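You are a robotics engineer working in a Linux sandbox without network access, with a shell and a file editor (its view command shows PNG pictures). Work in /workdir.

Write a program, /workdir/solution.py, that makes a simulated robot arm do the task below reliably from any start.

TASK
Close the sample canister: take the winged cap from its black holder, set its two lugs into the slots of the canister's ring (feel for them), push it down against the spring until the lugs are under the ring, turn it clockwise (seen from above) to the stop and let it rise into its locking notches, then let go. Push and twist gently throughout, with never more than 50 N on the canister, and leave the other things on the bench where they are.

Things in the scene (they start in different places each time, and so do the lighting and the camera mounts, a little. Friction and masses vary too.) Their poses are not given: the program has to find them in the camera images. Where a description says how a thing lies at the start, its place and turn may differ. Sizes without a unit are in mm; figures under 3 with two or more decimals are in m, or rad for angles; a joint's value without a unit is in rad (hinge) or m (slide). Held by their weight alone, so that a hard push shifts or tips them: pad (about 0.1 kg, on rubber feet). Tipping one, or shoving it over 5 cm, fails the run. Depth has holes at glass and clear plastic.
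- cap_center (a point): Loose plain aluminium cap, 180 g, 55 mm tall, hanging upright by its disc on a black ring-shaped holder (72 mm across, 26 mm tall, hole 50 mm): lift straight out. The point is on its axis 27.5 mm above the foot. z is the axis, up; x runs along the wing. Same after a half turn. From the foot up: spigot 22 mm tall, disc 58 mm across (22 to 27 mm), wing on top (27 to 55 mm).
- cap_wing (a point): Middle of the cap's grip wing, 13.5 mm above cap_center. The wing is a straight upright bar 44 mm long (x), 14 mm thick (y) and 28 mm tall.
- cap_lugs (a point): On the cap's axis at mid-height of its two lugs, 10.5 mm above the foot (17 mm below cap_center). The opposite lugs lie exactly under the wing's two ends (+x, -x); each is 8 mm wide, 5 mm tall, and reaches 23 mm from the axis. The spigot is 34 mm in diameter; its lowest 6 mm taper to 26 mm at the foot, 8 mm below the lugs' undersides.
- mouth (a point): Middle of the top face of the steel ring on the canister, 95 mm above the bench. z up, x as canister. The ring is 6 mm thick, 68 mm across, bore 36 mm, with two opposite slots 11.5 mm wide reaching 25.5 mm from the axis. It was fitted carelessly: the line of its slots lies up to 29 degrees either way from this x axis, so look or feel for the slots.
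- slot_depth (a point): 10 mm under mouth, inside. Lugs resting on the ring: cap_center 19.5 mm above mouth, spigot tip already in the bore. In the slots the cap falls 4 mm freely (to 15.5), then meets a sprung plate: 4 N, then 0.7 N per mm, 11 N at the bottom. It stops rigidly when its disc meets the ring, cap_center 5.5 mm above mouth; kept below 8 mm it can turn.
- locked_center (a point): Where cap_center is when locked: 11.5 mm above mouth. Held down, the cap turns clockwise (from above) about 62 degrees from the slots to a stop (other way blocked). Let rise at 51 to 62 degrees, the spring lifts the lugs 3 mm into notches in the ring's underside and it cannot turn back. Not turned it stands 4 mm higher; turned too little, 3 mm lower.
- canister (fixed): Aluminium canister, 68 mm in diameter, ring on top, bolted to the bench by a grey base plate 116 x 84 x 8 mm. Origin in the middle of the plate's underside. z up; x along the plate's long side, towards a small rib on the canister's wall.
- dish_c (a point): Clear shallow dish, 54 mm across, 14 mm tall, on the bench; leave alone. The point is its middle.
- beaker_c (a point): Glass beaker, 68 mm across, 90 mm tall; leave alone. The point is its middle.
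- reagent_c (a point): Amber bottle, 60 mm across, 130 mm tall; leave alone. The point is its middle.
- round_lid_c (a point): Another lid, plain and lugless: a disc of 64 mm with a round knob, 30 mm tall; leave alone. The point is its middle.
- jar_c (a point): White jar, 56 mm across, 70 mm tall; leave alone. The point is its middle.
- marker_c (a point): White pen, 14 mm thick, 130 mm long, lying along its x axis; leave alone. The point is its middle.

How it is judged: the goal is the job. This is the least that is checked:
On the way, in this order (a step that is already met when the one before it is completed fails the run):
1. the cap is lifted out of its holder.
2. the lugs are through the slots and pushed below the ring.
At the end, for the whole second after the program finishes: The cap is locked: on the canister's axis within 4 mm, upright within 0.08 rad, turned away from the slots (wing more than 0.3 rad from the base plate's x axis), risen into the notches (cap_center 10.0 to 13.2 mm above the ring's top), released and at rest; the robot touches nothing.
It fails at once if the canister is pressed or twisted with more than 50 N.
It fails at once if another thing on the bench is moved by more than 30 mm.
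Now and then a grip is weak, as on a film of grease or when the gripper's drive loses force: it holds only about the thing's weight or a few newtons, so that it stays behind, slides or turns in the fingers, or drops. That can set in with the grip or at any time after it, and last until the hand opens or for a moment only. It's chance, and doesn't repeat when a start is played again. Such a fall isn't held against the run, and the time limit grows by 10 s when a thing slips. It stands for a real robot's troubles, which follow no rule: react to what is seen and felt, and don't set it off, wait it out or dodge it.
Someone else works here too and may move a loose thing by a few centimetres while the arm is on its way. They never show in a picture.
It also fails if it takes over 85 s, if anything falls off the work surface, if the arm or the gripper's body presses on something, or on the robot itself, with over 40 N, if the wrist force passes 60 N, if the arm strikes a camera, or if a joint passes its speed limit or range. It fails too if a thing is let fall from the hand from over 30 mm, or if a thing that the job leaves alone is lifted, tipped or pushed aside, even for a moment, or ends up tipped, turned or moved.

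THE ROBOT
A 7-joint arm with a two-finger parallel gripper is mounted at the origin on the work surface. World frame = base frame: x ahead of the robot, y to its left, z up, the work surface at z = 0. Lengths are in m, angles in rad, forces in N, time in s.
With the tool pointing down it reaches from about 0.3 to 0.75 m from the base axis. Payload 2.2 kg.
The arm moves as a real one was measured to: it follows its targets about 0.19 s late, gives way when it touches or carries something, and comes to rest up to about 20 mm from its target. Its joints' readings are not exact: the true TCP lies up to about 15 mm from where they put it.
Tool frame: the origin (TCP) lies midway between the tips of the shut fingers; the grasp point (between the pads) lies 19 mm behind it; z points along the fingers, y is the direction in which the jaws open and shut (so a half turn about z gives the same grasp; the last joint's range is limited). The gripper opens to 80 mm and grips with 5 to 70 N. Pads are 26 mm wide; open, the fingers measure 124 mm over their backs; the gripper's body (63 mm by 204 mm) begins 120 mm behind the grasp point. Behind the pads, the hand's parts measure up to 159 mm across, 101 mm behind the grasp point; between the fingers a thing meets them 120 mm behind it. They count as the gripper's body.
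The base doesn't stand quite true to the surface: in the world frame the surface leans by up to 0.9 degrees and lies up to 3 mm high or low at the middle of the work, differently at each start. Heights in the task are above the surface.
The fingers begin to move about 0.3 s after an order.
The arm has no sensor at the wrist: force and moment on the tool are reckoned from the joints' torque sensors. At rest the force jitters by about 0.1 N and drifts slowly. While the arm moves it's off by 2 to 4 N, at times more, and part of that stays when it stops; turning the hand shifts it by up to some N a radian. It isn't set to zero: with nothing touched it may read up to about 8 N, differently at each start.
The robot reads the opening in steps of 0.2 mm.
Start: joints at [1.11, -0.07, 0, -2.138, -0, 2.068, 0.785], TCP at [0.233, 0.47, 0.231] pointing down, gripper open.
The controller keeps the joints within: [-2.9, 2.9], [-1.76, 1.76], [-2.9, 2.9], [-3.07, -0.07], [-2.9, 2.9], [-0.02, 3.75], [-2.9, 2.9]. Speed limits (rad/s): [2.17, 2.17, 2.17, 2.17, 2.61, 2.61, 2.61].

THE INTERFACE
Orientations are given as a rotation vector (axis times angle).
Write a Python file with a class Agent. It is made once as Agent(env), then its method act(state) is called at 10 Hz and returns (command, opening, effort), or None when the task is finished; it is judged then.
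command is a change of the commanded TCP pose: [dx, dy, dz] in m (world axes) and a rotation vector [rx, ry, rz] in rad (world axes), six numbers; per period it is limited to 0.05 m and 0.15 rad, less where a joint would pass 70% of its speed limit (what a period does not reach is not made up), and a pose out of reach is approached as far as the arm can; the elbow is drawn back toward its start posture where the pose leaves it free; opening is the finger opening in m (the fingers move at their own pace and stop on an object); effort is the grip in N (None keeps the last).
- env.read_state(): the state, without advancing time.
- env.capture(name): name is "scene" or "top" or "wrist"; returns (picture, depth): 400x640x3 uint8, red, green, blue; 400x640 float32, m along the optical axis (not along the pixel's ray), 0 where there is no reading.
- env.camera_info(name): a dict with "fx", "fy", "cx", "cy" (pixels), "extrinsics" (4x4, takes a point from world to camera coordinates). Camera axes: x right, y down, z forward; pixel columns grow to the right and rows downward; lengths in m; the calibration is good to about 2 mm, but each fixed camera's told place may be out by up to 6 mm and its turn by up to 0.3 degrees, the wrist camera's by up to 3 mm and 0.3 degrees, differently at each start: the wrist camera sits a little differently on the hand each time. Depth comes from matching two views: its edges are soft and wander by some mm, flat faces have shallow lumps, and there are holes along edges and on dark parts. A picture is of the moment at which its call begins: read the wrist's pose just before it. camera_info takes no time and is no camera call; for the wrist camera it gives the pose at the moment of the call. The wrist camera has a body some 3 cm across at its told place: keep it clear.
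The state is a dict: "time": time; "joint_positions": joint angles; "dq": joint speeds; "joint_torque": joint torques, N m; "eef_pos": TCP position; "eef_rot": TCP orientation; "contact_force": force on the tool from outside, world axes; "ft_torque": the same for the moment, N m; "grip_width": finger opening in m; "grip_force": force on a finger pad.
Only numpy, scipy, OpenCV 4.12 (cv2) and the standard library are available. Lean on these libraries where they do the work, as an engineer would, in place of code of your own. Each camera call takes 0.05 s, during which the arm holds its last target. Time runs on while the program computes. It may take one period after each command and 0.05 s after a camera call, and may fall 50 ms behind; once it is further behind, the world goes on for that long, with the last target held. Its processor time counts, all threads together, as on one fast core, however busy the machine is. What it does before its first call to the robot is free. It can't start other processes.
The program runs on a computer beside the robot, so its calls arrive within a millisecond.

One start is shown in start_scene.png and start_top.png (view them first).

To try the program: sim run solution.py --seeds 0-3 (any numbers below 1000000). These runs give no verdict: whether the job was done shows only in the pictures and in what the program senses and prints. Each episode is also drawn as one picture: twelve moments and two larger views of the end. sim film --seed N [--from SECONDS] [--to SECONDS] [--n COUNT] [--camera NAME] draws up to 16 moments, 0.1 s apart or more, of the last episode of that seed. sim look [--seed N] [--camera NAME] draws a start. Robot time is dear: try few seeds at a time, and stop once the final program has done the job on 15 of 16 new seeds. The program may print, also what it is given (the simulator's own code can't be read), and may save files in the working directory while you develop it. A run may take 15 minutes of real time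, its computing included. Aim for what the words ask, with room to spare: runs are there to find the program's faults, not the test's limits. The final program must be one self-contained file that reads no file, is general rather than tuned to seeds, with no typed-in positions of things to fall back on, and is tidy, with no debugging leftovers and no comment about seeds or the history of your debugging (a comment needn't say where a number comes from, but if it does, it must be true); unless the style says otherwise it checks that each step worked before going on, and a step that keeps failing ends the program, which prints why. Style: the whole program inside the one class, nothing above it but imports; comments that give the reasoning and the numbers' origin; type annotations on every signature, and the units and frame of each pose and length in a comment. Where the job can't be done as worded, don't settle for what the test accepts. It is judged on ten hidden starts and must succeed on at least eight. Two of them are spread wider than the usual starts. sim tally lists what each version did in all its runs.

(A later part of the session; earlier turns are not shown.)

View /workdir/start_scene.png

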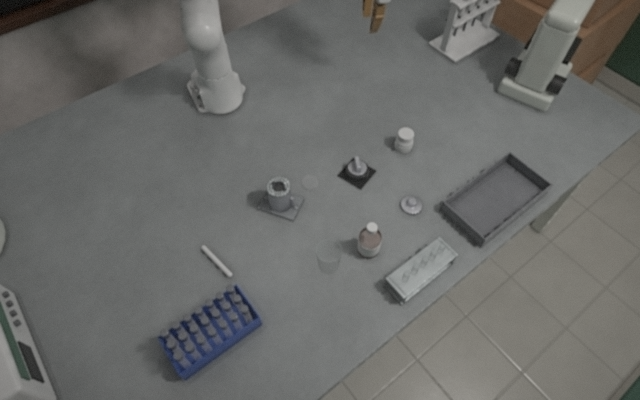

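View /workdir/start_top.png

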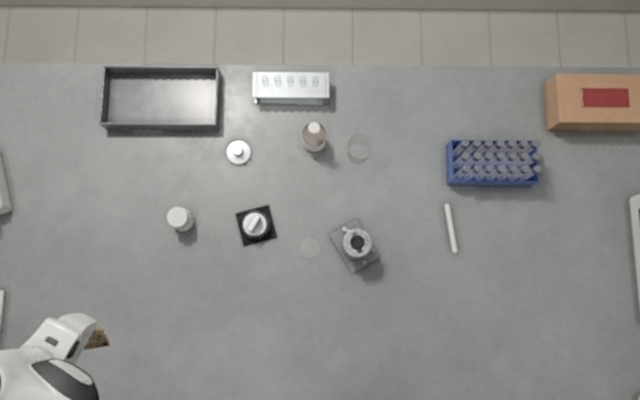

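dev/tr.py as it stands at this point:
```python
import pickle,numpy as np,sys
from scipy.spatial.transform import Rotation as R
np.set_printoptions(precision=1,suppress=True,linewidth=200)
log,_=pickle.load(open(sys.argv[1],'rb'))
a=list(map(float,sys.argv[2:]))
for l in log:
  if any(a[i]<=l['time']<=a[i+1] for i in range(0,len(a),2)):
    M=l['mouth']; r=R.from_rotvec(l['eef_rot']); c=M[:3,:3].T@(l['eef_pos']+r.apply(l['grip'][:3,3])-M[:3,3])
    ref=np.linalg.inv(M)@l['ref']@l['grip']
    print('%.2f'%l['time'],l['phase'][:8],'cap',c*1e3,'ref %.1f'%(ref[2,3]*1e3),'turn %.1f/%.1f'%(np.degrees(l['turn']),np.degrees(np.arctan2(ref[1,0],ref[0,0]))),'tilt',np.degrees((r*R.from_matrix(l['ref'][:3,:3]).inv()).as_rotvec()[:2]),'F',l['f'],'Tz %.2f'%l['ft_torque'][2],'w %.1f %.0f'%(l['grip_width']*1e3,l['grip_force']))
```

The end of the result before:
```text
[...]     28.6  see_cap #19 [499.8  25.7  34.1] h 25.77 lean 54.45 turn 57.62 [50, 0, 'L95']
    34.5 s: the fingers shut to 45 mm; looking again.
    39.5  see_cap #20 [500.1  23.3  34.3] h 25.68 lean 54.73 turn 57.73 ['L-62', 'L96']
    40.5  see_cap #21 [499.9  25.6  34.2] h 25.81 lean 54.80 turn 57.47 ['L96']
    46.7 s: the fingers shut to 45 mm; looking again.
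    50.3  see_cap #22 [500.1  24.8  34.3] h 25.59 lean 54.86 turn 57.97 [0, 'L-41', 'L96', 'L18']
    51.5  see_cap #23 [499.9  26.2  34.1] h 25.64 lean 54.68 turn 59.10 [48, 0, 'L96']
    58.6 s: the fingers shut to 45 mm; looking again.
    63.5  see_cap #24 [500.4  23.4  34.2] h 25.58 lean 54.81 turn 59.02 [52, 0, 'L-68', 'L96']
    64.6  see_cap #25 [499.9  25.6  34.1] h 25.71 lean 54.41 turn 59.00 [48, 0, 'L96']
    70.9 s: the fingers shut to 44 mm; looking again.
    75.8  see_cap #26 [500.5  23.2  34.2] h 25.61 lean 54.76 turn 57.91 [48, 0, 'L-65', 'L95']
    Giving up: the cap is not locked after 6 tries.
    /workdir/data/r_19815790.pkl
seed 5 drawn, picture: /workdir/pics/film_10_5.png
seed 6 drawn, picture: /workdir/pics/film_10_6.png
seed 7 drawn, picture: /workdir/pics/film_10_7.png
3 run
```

```bash
cd /workdir; sim film --seed 7 --from 29 --to 36 --n 8 --camera wrist; sim film --seed 7 --from 11 --to 17 --n 8 --camera wrist;  python3 dev/tr.py data/r_19815790.pkl 10.5 13.5 31.5 35; python3 dev/tr.py data/r_19788876.pkl 29.8 35.8
```

View /workdir/pics/film_10_7.png

```text
picture: /workdir/pics/part_0_7.png
picture: /workdir/pics/part_1_7.png
10.55 take_win cap [-188.7  283.5  -51.6] ref -51.6 turn -14.7/-14.8 tilt [-0.1  0. ] F [ 0.   0.  -0.5] Tz -0.25 w 33.8 0
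10.65 take_win cap [-188.6  283.4  -51.6] ref -51.6 turn -14.7/-14.8 tilt [-0.1  0. ] F [ 0.1  0.1 -0.6] Tz -0.27 w 24.3 0
10.75 take_win cap [-188.5  283.4  -51.6] ref -51.6 turn -14.7/-14.8 tilt [-0.1  0. ] F [ 0.9  1.1 -0.6] Tz -0.33 w 14.4 1
10.85 take_win cap [-188.5  283.5  -51.6] ref -51.6 turn -14.7/-14.8 tilt [-0.1 -0. ] F [-0.5 -0.   0.7] Tz -0.26 w 11.7 50
10.95 lift cap [-189.9  284.1  -56.7] ref -55.5 turn -14.7/-14.8 tilt [-0.1  0. ] F [-0.4  0.   0.7] Tz -0.26 w 11.7 50
11.10 lift cap [-190.   284.1  -56.7] ref -52.3 turn -14.7/-14.8 tilt [-0.1  0.1] F [-0.5  0.1  1. ] Tz -0.25 w 11.7 50
11.20 lift cap [-190.   284.1  -56.8] ref -47.6 turn -14.7/-14.8 tilt [0.  0.1] F [-0.5  0.1  1.2] Tz -0.27 w 11.7 50
11.30 lift cap [-189.9  284.1  -56.7] ref -42.1 turn -14.7/-14.8 tilt [0.1 0.2] F [-0.4  0.1  1.1] Tz -0.26 w 11.7 50
11.40 lift cap [-189.9  284.1  -56.6] ref -36.2 turn -14.7/-14.8 tilt [0.2 0.3] F [ 0.3  0.  -1.9] Tz -0.27 w 11.7 50
11.50 lift cap [-189.6  284.4  -56. ] ref -30.7 turn -14.7/-14.8 tilt [0.2 0.4] F [ 0.9 -0.2 -2.9] Tz -0.30 w 11.7 50
11.60 lift cap [-188.4  285.2  -53.5] ref -26.0 turn -14.8/-14.8 tilt [0.3 0.2] F [ 0.8 -1.5 -3.4] Tz -0.37 w 11.7 50
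11.70 lift cap [-186.3  286.7  -49.1] ref -22.8 turn -14.8/-14.8 tilt [ 0.4 -0.3] F [ 0.4 -1.  -3.6] Tz -0.36 w 11.7 50
11.80 lift cap [-185.1  287.6  -44.1] ref -21.6 turn -14.8/-14.8 tilt [ 0.4 -0.6] F [ 0.5 -0.7 -3.8] Tz -0.34 w 11.7 50
11.90 lift cap [-185.2  287.1  -39.1] ref -21.6 turn -14.8/-14.8 tilt [ 0.3 -0.6] F [ 0.5  0.1 -4.3] Tz -0.28 w 11.7 50
12.00 lift cap [-186.   285.9  -34.7] ref -21.6 turn -14.8/-14.8 tilt [ 0.2 -0.5] F [ 1.  -0.5 -4.6] Tz -0.33 w 11.7 50
12.10 lift cap [-186.7  284.7  -31.5] ref -17.2 turn -14.8/-14.8 tilt [ 0.1 -0.4] F [ 1.4 -1.2 -4.3] Tz -0.35 w 11.7 50
12.25 lift cap [-186.8  284.1  -28.9] ref -5.7 turn -14.8/-14.8 tilt [ 0.  -0.4] F [ 2.1 -1.2 -4.4] Tz -0.38 w 11.7 50
12.35 lift cap [-187.2  283.8  -27.8] ref 10.0 turn -14.8/-14.8 tilt [-0.  -0.4] F [ 1.8 -1.2 -4.8] Tz -0.36 w 11.7 50
12.45 lift cap [-188.4  283.   -24.3] ref 27.1 turn -14.8/-14.8 tilt [-0.1 -0.2] F [ 0.6 -1.2 -4.6] Tz -0.37 w 12.5 18
12.55 lift cap [-189.4  282.1  -15.5] ref 42.8 turn -14.8/-14.8 tilt [-0.3 -0. ] F [ 0.4  0.1 -5.5] Tz -0.27 w 10.4 50
12.65 lift cap [-188.9  281.7   -1. ] ref 54.3 turn -14.8/-14.8 tilt [-0.5  0.1] F [ 1.2  1.5 -3.7] Tz -0.18 w 10.4 50
12.75 lift cap [-187.7  281.6   17.1] ref 58.8 turn -14.8/-14.8 tilt [-0.6 -0. ] F [ 1.5  1.5 -2.8] Tz -0.16 w 10.4 50
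12.85 lift cap [-186.8  281.4   34.7] ref 58.8 turn -14.9/-14.8 tilt [-0.6 -0.2] F [ 1.5  0.5 -4.1] Tz -0.24 w 10.4 50
12.95 lift cap [-186.4  281.1   48. ] ref 58.8 turn -14.9/-14.8 tilt [-0.6 -0.5] F [ 0.   0.6 -2.2] Tz -0.24 w 10.4 50
13.05 lift cap [-187.9  280.7   50.9] ref 54.0 turn -14.9/-14.8 tilt [-0.6 -0.6] F [-0.3  0.6 -2.5] Tz -0.23 w 10.4 50
13.20 lift cap [-189.2  279.5   51.9] ref 50.4 turn -15.0/-14.8 tilt [-0.7 -0.4] F [ 0.3  0.2 -2.6] Tz -0.26 w 10.4 50
13.30 lift cap [-189.8  279.    51.7] ref 44.9 turn -15.0/-14.8 tilt [-0.7 -0.3] F [ 0.6  0.  -2.5] Tz -0.28 w 10.4 50
13.40 lift cap [-189.9  278.8   51.5] ref 37.8 turn -15.0/-14.8 tilt [-0.7 -0.2] F [ 0.6  0.  -2.1] Tz -0.27 w 10.4 50
13.50 lift cap [-190.6  278.7   49.9] ref 29.4 turn -15.1/-14.8 tilt [-0.7 -0.1] F [ 0.8 -0.2 -1.2] Tz -0.26 w 10.4 50
31.55 stand_up cap [-160.8  215.4  -31.3] ref -29.8 turn 166.4/168.2 tilt [-0.   0.6] F [-2.2  3.2 -1.8] Tz -0.06 w 78.1 0
31.65 stand_up cap [-160.4  217.2  -30.6] ref -29.8 turn 167.3/168.2 tilt [-0.2  0.4] F [-1.9  3.3 -1.2] Tz -0.04 w 78.1 0
31.75 stand_up cap [-159.6  218.3  -29.6] ref -30.2 turn 167.8/168.2 tilt [-0.3  0.2] F [0. 0. 0.] Tz -0.06 w 78.1 0
31.85 stand_up cap [-158.9  218.2  -29.1] ref -31.6 turn 168.1/168.2 tilt [-0.3  0. ] F [-0.   0.3 -0. ] Tz -0.08 w 78.1 0
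31.95 stand_up cap [-158.7  217.4  -29.1] ref -33.8 turn 168.0/168.2 tilt [-0.3  0. ] F [0.1 0.1 0. ] Tz -0.08 w 78.1 0
32.05 stand_up cap [-158.7  216.5  -29.5] ref -36.7 turn 168.0/168.2 tilt [-0.3  0.1] F [0.1 0.5 0.7] Tz -0.11 w 78.1 0
32.15 stand_up cap [-158.4  215.6  -29.7] ref -40.1 turn 168.3/168.2 tilt [-0.4  0.1] F [0.4 0.7 0.7] Tz -0.09 w 78.1 0
32.25 stand_up cap [-157.7  214.9  -29.7] ref -43.9 turn 168.8/168.2 tilt [-0.5 -0. ] F [0.  1.2 0.9] Tz -0.10 w 78.1 0
32.35 stand_up cap [-156.9  213.9  -30.3] ref -48.0 turn 169.1/168.2 tilt [-0.6 -0.2] F [-0.2  1.3  1.1] Tz -0.14 w 78.1 0
32.45 stand_up cap [-157.5  212.6  -33.6] ref -52.3 turn 168.9/168.2 tilt [-0.5 -0.2] F [0.5 1.9 0.8] Tz -0.11 w 78.1 0
32.55 stand_up cap [-158.5  211.4  -38.7] ref -56.6 turn 168.6/168.2 tilt [-0.3 -0. ] F [-0.6  1.4  0.5] Tz -0.15 w 78.1 0
32.65 stand_up cap [-157.2  211.1  -43.3] ref -60.9 turn 168.4/168.2 tilt [-0.2  0.2] F [0.2 0.9 1.1] Tz -0.11 w 78.1 0
32.75 stand_up cap [-153.6  211.6  -47.3] ref -65.0 turn 168.4/168.2 tilt [-0.2  0.1] F [0.6 0.1 0.8] Tz -0.06 w 78.1 0
32.85 stand_up cap [-149.7  212.1  -51.5] ref -68.8 turn 168.4/168.2 tilt [-0.2 -0. ] F [ 0.5 -0.2  0.3] Tz -0.06 w 78.1 0
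32.95 stand_up cap [-146.3  212.2  -56.2] ref -72.2 turn 168.4/168.2 tilt [-0.2 -0.1] F [0.7 0.4 0.2] Tz -0.06 w 78.1 0
33.05 stand_up cap [-143.4  212.1  -60.8] ref -75.0 turn 168.4/168.2 tilt [-0.2 -0. ] F [ 0.2  0.5 -0.5] Tz -0.09 w 78.1 0
33.15 stand_up cap [-141.1  211.9  -65. ] ref -77.2 turn 168.3/168.2 tilt [-0.1  0.1] F [ 0.3 -0.3 -0.3] Tz -0.08 w 78.1 0
33.25 stand_up cap [-139.3  211.8  -68.8] ref -78.6 turn 168.3/168.2 tilt [-0.1  0.1] F [1.7 0.5 1. ] Tz -0.04 w 78.1 0
33.35 stand_up cap [-138.   211.6  -72.2] ref -79.1 turn 168.3/168.2 tilt [-0.1  0.1] F [1.8 0.5 1.5] Tz -0.02 w 78.1 0
33.45 stand_up cap [-137.   211.4  -75.1] ref -79.1 turn 168.3/168.2 tilt [-0.1  0. ] F [2.  0.7 1. ] Tz -0.03 w 78.1 0
33.55 stand_up cap [-136.3  211.4  -77.2] ref -79.1 turn 168.2/168.2 tilt [-0.   0.1] F [1.8 0.2 0.2] Tz -0.02 w 78.1 0
33.65 stand_up cap [-135.6  211.6  -78.4] ref -79.1 turn 168.2/168.2 tilt [-0.   0.1] F [0. 0. 0.] Tz -0.03 w 78.1 0
33.75 stand_up cap [-135.   211.9  -78.6] ref -79.1 turn 168.2/168.2 tilt [-0.   0.1] F [-0.1 -0.3  0.1] Tz -0.03 w 78.1 0
33.85 stand_up cap [-134.6  212.1  -78.4] ref -79.1 turn 168.2/168.2 tilt [-0.   0.1] F [-0.2 -0.5  0.3] Tz -0.03 w 78.1 0
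33.95 stand_up cap [-134.5  212.1  -78.4] ref -79.1 turn 168.2/168.2 tilt [-0.   0.1] F [-0.1 -0.6  0.1] Tz -0.02 w 78.1 0
34.05 stand_up cap [-134.4  212.   -78.4] ref -79.1 turn 168.2/168.2 tilt [0. 0.] F [-0.2 -0.6  0.2] Tz -0.03 w 71.9 0
34.15 stand_up cap [-134.4  212.4  -78.2] ref -79.1 turn 168.2/168.2 tilt [0.1 0. ] F [0.1 0.3 1.5] Tz 0.10 w 62.3 1
34.25 stand_up cap [-133.6  214.4  -77.4] ref -79.1 turn 168.2/168.2 tilt [ 0.3 -0.1] F [-1.1 -0.8  0.7] Tz -0.09 w 52.5 16
34.35 stand_up cap [-133.3  214.1  -77.3] ref -79.1 turn 168.2/168.2 tilt [ 0.3 -0.1] F [-2.3 -0.6  3.8] Tz -0.17 w 45.2 50
34.45 stand_up cap [-133.1  214.   -77.2] ref -79.1 turn 168.2/168.2 tilt [ 0.3 -0.2] F [-2.5 -0.4  3.7] Tz -0.16 w 44.6 50
34.55 stand_up cap [-133.2  214.   -77.2] ref -79.1 turn 168.2/168.2 tilt [ 0.3 -0.2] F [-2.4 -0.5  3.9] Tz -0.18 w 44.6 50
34.65 stand_up cap [-133.2  214.   -77.2] ref -79.1 turn 168.2/168.2 tilt [ 0.3 -0.2] F [-2.5 -0.4  3.8] Tz -0.17 w 44.6 50
34.75 stand_up cap [-133.1  214.   -77.2] ref -79.1 turn 168.1/168.2 tilt [ 0.3 -0.2] F [-2.6 -0.3  3.8] Tz -0.18 w 44.6 50
34.85 stand_up cap [-133.1  214.   -77.2] ref -79.1 turn 168.1/168.2 tilt [ 0.3 -0.2] F [-2.6 -0.3  3.8] Tz -0.16 w 44.6 50
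34.95 stand_up cap [-133.2  213.9  -77.2] ref -79.1 turn 168.1/168.2 tilt [ 0.3 -0.1] F [-1.9  0.2  0.2] Tz -0.03 w 51.2 14
29.81 turn_to_ cap [0.3 0.2 5.7] ref -13.0 turn 0.1/-2.3 tilt [-0.3  0.3] F [-4.8  1.5 14.4] Tz 0.27 w 11.7 50
29.96 turn_to_ cap [0.3 0.1 5.7] ref -13.0 turn 0.1/-4.6 tilt [-0.3  0.3] F [-4.7  1.2 14.4] Tz 0.25 w 11.7 50
30.06 turn_to_ cap [ 0.6 -0.1  5.5] ref -12.5 turn -0.4/-6.9 tilt [-0.1  0. ] F [-5.5  2.8 18.5] Tz 0.22 w 11.7 50
30.16 turn_to_ cap [ 0.7 -0.3  5.5] ref -12.0 turn -1.3/-9.2 tilt [ 0.  -0.3] F [-4.3  3.  17.2] Tz 0.35 w 11.7 50
30.26 turn_to_ cap [ 0.7 -0.3  5.6] ref -11.5 turn -2.8/-11.5 tilt [-0.  -0.5] F [-4.2  2.6 17. ] Tz 0.35 w 11.7 50
30.36 turn_to_ cap [ 0.7 -0.2  5.7] ref -11.0 turn -4.8/-13.8 tilt [-0.1 -0.7] F [-3.2  2.8 15.9] Tz 0.14 w 11.7 50
30.46 turn_to_ cap [ 0.7 -0.1  5.8] ref -10.5 turn -7.0/-16.0 tilt [-0.2 -0.8] F [-2.1  2.3 15.9] Tz -0.02 w 11.7 50
30.56 turn_to_ cap [ 0.7 -0.1  5.9] ref -10.0 turn -9.4/-18.3 tilt [-0.2 -0.9] F [-1.5  1.8 15.6] Tz -0.09 w 11.7 50
30.66 turn_to_ cap [0.8 0.  6. ] ref -9.5 turn -11.8/-20.6 tilt [-0.2 -1. ] F [-1.8  1.  15.3] Tz 0.02 w 11.7 50
30.76 turn_to_ cap [0.8 0.2 6. ] ref -9.5 turn -14.2/-22.9 tilt [-0.2 -1.1] F [-2.2  1.7 13.8] Tz -0.11 w 11.7 50
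30.86 turn_to_ cap [0.8 0.1 6.1] ref -9.5 turn -16.6/-25.2 tilt [-0.2 -1.2] F [-2.   0.4 13.6] Tz -0.11 w 11.7 50
30.96 turn_to_ cap [0.7 0.1 6.1] ref -9.5 turn -19.0/-27.5 tilt [-0.2 -1.2] F [-1.5  0.4 12.3] Tz -0.26 w 11.7 50
31.06 turn_to_ cap [0.7 0.1 6.1] ref -9.5 turn -21.4/-29.8 tilt [-0.2 -1.3] F [-1.1  0.7 13.2] Tz -0.39 w 11.7 50
31.16 turn_to_ cap [0.6 0.  6.2] ref -9.5 turn -23.7/-32.1 tilt [-0.3 -1.3] F [-1.6  0.2 13.6] Tz -0.26 w 11.7 50
31.26 turn_to_ cap [0.6 0.  6.2] ref -9.5 turn -26.0/-34.4 tilt [-0.3 -1.2] F [-2.4 -0.4 14.5] Tz -0.09 w 11.7 50
31.36 turn_to_ cap [0.6 0.  6.2] ref -9.5 turn -28.3/-36.7 tilt [-0.4 -1.2] F [-2.2 -0.2 14. ] Tz -0.12 w 11.7 50
31.46 turn_to_ cap [0.6 0.1 6.2] ref -9.5 turn -30.6/-39.0 tilt [-0.4 -1.2] F [-1.8 -0.8 13.3] Tz -0.19 w 11.7 50
31.56 turn_to_ cap [0.7 0.2 6.2] ref -9.5 turn -32.8/-41.3 tilt [-0.5 -1.1] F [-2.3 -1.2 13.8] Tz -0.09 w 11.7 50
31.66 turn_to_ cap [0.7 0.2 6.2] ref -9.5 turn -35.1/-43.5 tilt [-0.6 -1.1] F [-2.3 -1.3 13.3] Tz -0.16 w 11.7 50
31.76 turn_to_ cap [0.7 0.2 6.2] ref -9.5 turn -37.5/-45.8 tilt [-0.6 -1.1] F [-1.9 -1.6 13.5] Tz -0.23 w 11.7 50
31.86 turn_to_ cap [0.6 0.1 6.2] ref -9.5 turn -39.8/-48.1 tilt [-0.6 -1.1] F [-1.6 -1.4 13.7] Tz -0.29 w 11.7 50
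31.96 turn_to_ cap [0.5 0.  6.2] ref -9.5 turn -42.1/-50.4 tilt [-0.7 -1. ] F [-1.1 -1.  13.6] Tz -0.42 w 11.7 50
32.06 turn_to_ cap [ 0.5 -0.   6.2] ref -9.5 turn -44.4/-52.7 tilt [-0.7 -1. ] F [-1.3 -1.5 13.9] Tz -0.40 w 11.7 50
32.16 turn_to_ cap [ 0.4 -0.   6.2] ref -9.5 turn -46.7/-53.3 tilt [-0.7 -1. ] F [-1.4 -1.9 14.5] Tz -0.40 w 11.7 50
32.26 turn_to_ cap [ 0.4 -0.   6.2] ref -9.5 turn -48.9/-53.9 tilt [-0.8 -1. ] F [-1.1 -1.  14. ] Tz -0.49 w 11.7 50
32.36 turn_to_ cap [ 0.4 -0.   6.2] ref -9.5 turn -50.4/-54.4 tilt [-0.8 -1. ] F [-1.1 -1.6 13.7] Tz -0.51 w 11.7 50
32.46 turn_to_ cap [ 0.4 -0.   6.2] ref -9.5 turn -51.4/-55.0 tilt [-0.8 -1. ] F [-1.4 -1.5 14.1] Tz -0.43 w 11.7 50
32.56 turn_to_ cap [0.5 0.  6.2] ref -9.5 turn -52.1/-55.6 tilt [-0.8 -1. ] F [-1.3 -1.5 14.6] Tz -0.48 w 11.7 50
32.66 turn_to_ cap [ 0.4 -0.   6.2] ref -9.5 turn -52.7/-56.1 tilt [-0.8 -1. ] F [-1.5 -1.5 14.5] Tz -0.43 w 11.7 50
32.76 turn_to_ cap [0.5 0.  6.2] ref -9.5 turn -53.3/-56.7 tilt [-0.8 -1. ] F [-1.5 -1.6 14.1] Tz -0.43 w 11.7 50
32.86 turn_to_ cap [ 0.5 -0.   6.2] ref -9.5 turn -53.8/-57.3 tilt [-0.8 -1. ] F [-1.  -1.7 13.7] Tz -0.52 w 11.7 50
32.96 turn_to_ cap [0.5 0.  6.2] ref -9.5 turn -54.4/-57.9 tilt [-0.8 -1. ] F [-1.  -1.2 13.6] Tz -0.52 w 11.7 50
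33.06 turn_to_ cap [0.5 0.1 6.2] ref -9.5 turn -54.9/-58.4 tilt [-0.8 -1. ] F [-0.7 -1.2 13.9] Tz -0.57 w 11.7 50
33.16 turn_to_ cap [0.5 0.1 6.2] ref -9.5 turn -55.5/-59.0 tilt [-0.8 -1. ] F [-0.  -1.3 13.7] Tz -0.71 w 11.7 50
33.26 turn_to_ cap [0.4 0.  6.2] ref -9.5 turn -56.2/-59.6 tilt [-0.8 -1. ] F [ 0.4 -0.8 14.2] Tz -0.94 w 11.7 50
33.36 turn_to_ cap [0.3 0.1 6.2] ref -9.5 turn -56.8/-60.2 tilt [-0.8 -1. ] F [ 0.2 -0.8 13.5] Tz -0.86 w 11.7 50
33.46 turn_to_ cap [0.3 0.1 6.2] ref -9.5 turn -57.4/-60.7 tilt [-0.8 -1. ] F [-0.  -1.  13.5] Tz -0.84 w 11.7 50
33.56 turn_to_ cap [0.3 0.1 6.2] ref -9.5 turn -58.0/-61.3 tilt [-0.8 -1. ] F [-0.2 -1.  13.3] Tz -0.86 w 11.7 50
33.66 turn_to_ cap [0.3 0.  6.2] ref -9.5 turn -58.6/-61.9 tilt [-0.8 -1. ] F [-0.3 -1.3 13.2] Tz -0.83 w 11.7 50
33.76 turn_to_ cap [ 0.2 -0.   6.2] ref -9.5 turn -59.2/-62.5 tilt [-0.9 -1. ] F [-0.1 -1.4 13.7] Tz -0.92 w 11.7 50
33.86 turn_to_ cap [ 0.2 -0.   6.2] ref -9.5 turn -59.7/-63.0 tilt [-0.9 -1. ] F [ 0.3 -1.2 13.8] Tz -1.01 w 11.7 50
33.96 turn_to_ cap [ 0.1 -0.1  6.2] ref -9.5 turn -60.3/-63.6 tilt [-0.9 -1. ] F [ 0.3 -1.  14.2] Tz -0.99 w 11.7 50
34.06 turn_to_ cap [ 0.1 -0.1  6.2] ref -9.5 turn -60.9/-64.2 tilt [-0.9 -1. ] F [-0.  -0.5 14.8] Tz -0.92 w 11.7 50
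34.16 turn_to_ cap [ 0.  -0.1  6.2] ref -9.5 turn -61.4/-64.7 tilt [-0.9 -1. ] F [ 0.4 -0.4 14.6] Tz -0.99 w 11.7 50
34.26 turn_to_ cap [ 0.1 -0.1  6.2] ref -9.5 turn -62.0/-65.3 tilt [-0.9 -0.9] F [ 0.6 -0.4 14.7] Tz -0.91 w 11.7 50
34.36 turn_to_ cap [ 0.1 -0.1  6.2] ref -9.5 turn -62.4/-65.9 tilt [-1.  -0.9] F [ 0.9 -0.8 14.1] Tz -0.84 w 11.7 50
34.46 turn_to_ cap [ 0.2 -0.   6.2] ref -9.5 turn -62.8/-66.5 tilt [-1.  -0.9] F [ 1.6 -1.2 13.3] Tz -0.78 w 11.7 50
34.56 turn_to_ cap [0.2 0.  6.2] ref -9.5 turn -63.3/-67.0 tilt [-1.  -0.9] F [ 2.1 -1.7 12.8] Tz -0.75 w 11.7 50
34.66 turn_to_ cap [0.3 0.  6.2] ref -9.5 turn -63.7/-67.6 tilt [-1.1 -0.9] F [ 1.9 -1.5 12.2] Tz -0.57 w 11.7 50
34.76 turn_to_ cap [0.3 0.  6.2] ref -9.5 turn -64.0/-68.2 tilt [-1.1 -0.9] F [ 1.8 -1.4 11.8] Tz -0.43 w 11.8 50
34.86 turn_to_ cap [0.3 0.  6.2] ref -9.5 turn -64.4/-68.8 tilt [-1.1 -0.9] F [ 1.7 -1.5 11.7] Tz -0.37 w 11.8 50
34.96 turn_to_ cap [0.3 0.  6.2] ref -9.5 turn -64.8/-69.3 tilt [-1.2 -0.8] F [ 1.9 -1.7 11.7] Tz -0.32 w 11.8 50
35.06 turn_to_ cap [0.4 0.  6.2] ref -9.5 turn -65.2/-61.7 tilt [-1.1 -1. ] F [ 1.6 -1.4 11.6] Tz -0.16 w 11.8 51
35.16 turn_to_ cap [0.4 0.  6.2] ref -9.5 turn -65.4/-61.7 tilt [-1.1 -1. ] F [ 1.8 -1.5 11.3] Tz -0.19 w 11.8 51
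35.26 turn_to_ cap [0.4 0.  6.3] ref -9.5 turn -63.8/-61.7 tilt [-1.2 -0.9] F [ 1.9 -1.2 11.4] Tz -0.62 w 11.7 50
35.36 turn_to_ cap [0.5 0.1 6.3] ref -9.5 turn -62.6/-61.7 tilt [-1.3 -0.8] F [ 0.4  0.1 13.7] Tz -0.94 w 11.7 50
35.46 turn_to_ cap [0.5 0.1 6.3] ref -9.5 turn -62.3/-61.7 tilt [-1.3 -0.8] F [ 0.4  0.6 14.1] Tz -1.02 w 11.7 50
35.56 turn_to_ cap [0.6 0.1 6.3] ref -9.5 turn -61.5/-61.7 tilt [-1.3 -0.8] F [ 0.5  0.7 14.3] Tz -0.93 w 11.7 50
35.66 turn_to_ cap [0.6 0.2 6.3] ref -9.5 turn -60.9/-61.7 tilt [-1.3 -0.8] F [ 0.9  0.5 14. ] Tz -1.01 w 11.7 50
35.76 let_rise cap [0.6 0.2 6.3] ref -7.5 turn -60.8/-61.7 tilt [-1.3 -0.8] F [ 0.8  0.4 14. ] Tz -0.99 w 11.7 50
```

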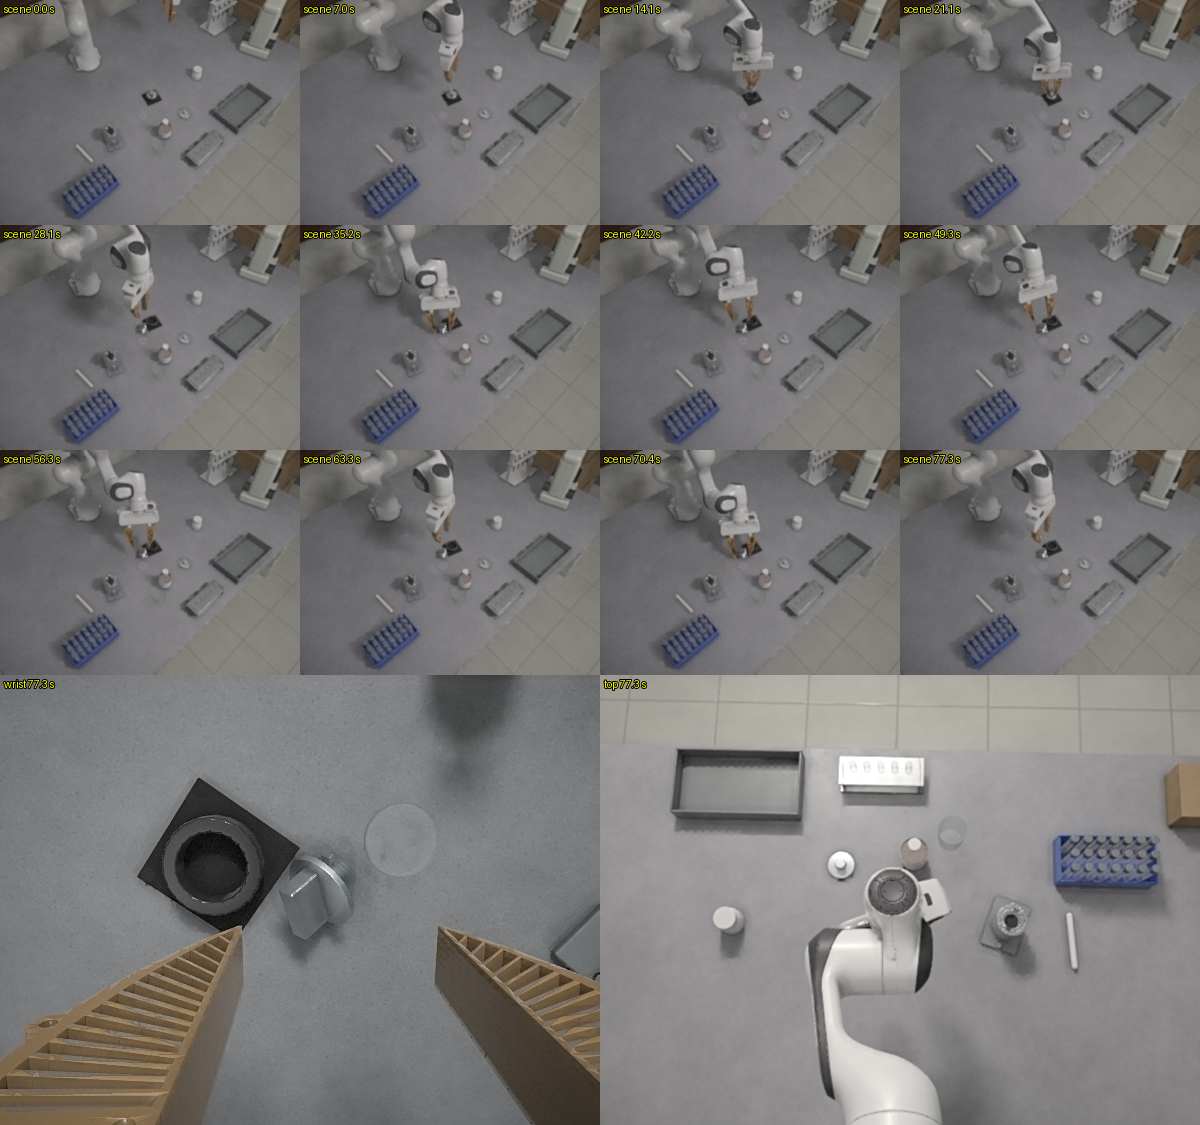

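View /workdir/pics/part_0_7.png

```bash
cd /workdir; sim film --seed 7 --from 34 --to 34.7 --n 4 --camera wrist; sim film --seed 6 --from 21.6 --to 22.2 --n 4 --camera wrist; python3 - <<'E'
import cv2,numpy as np
a=cv2.imread('pics/part_2_7.png');b=cv2.imread('pics/part_3_6.png');print(a.shape)
cv2.imwrite('data/d.png',np.vstack([a,b]))
E
```

View /workdir/data/d.png

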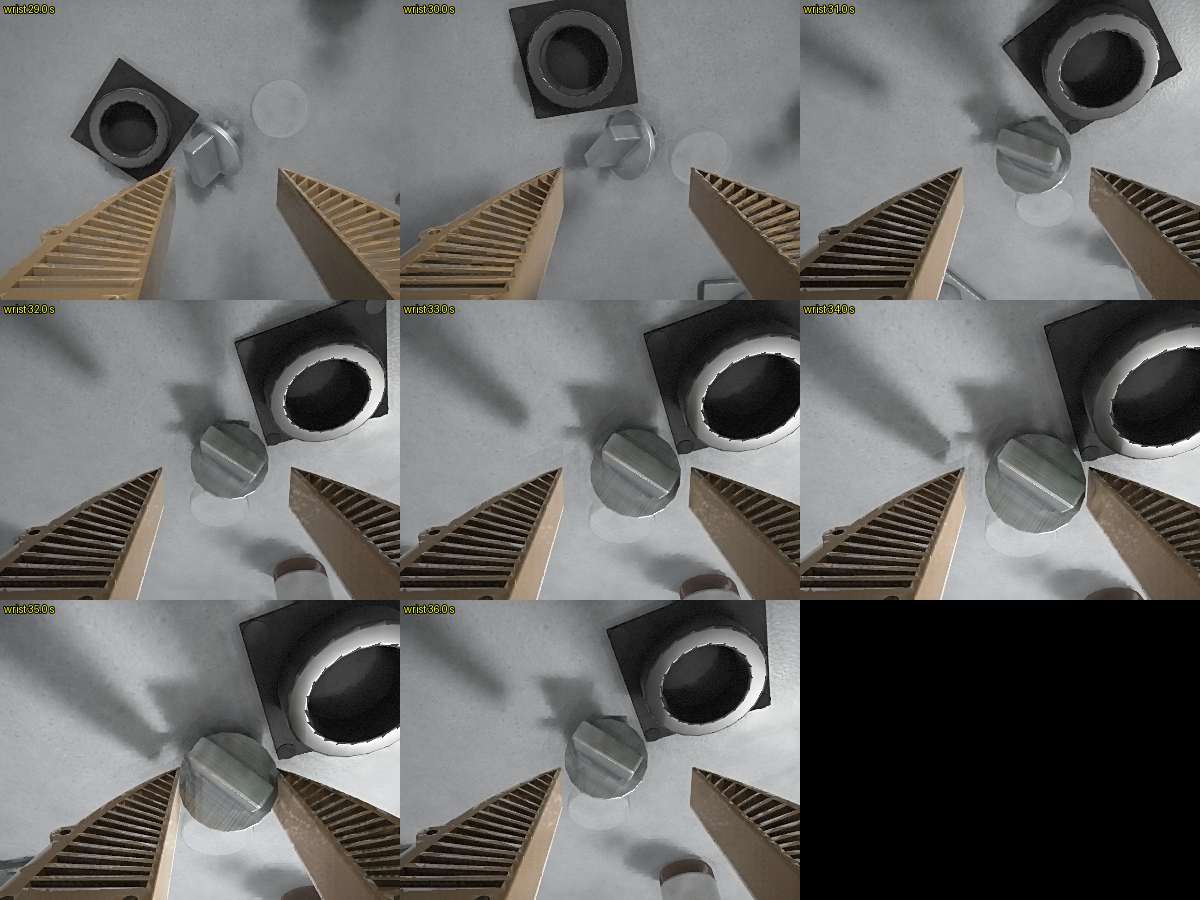

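```text
picture: /workdir/pics/part_2_7.png
picture: /workdir/pics/part_3_6.png
(900, 1200, 3)
```

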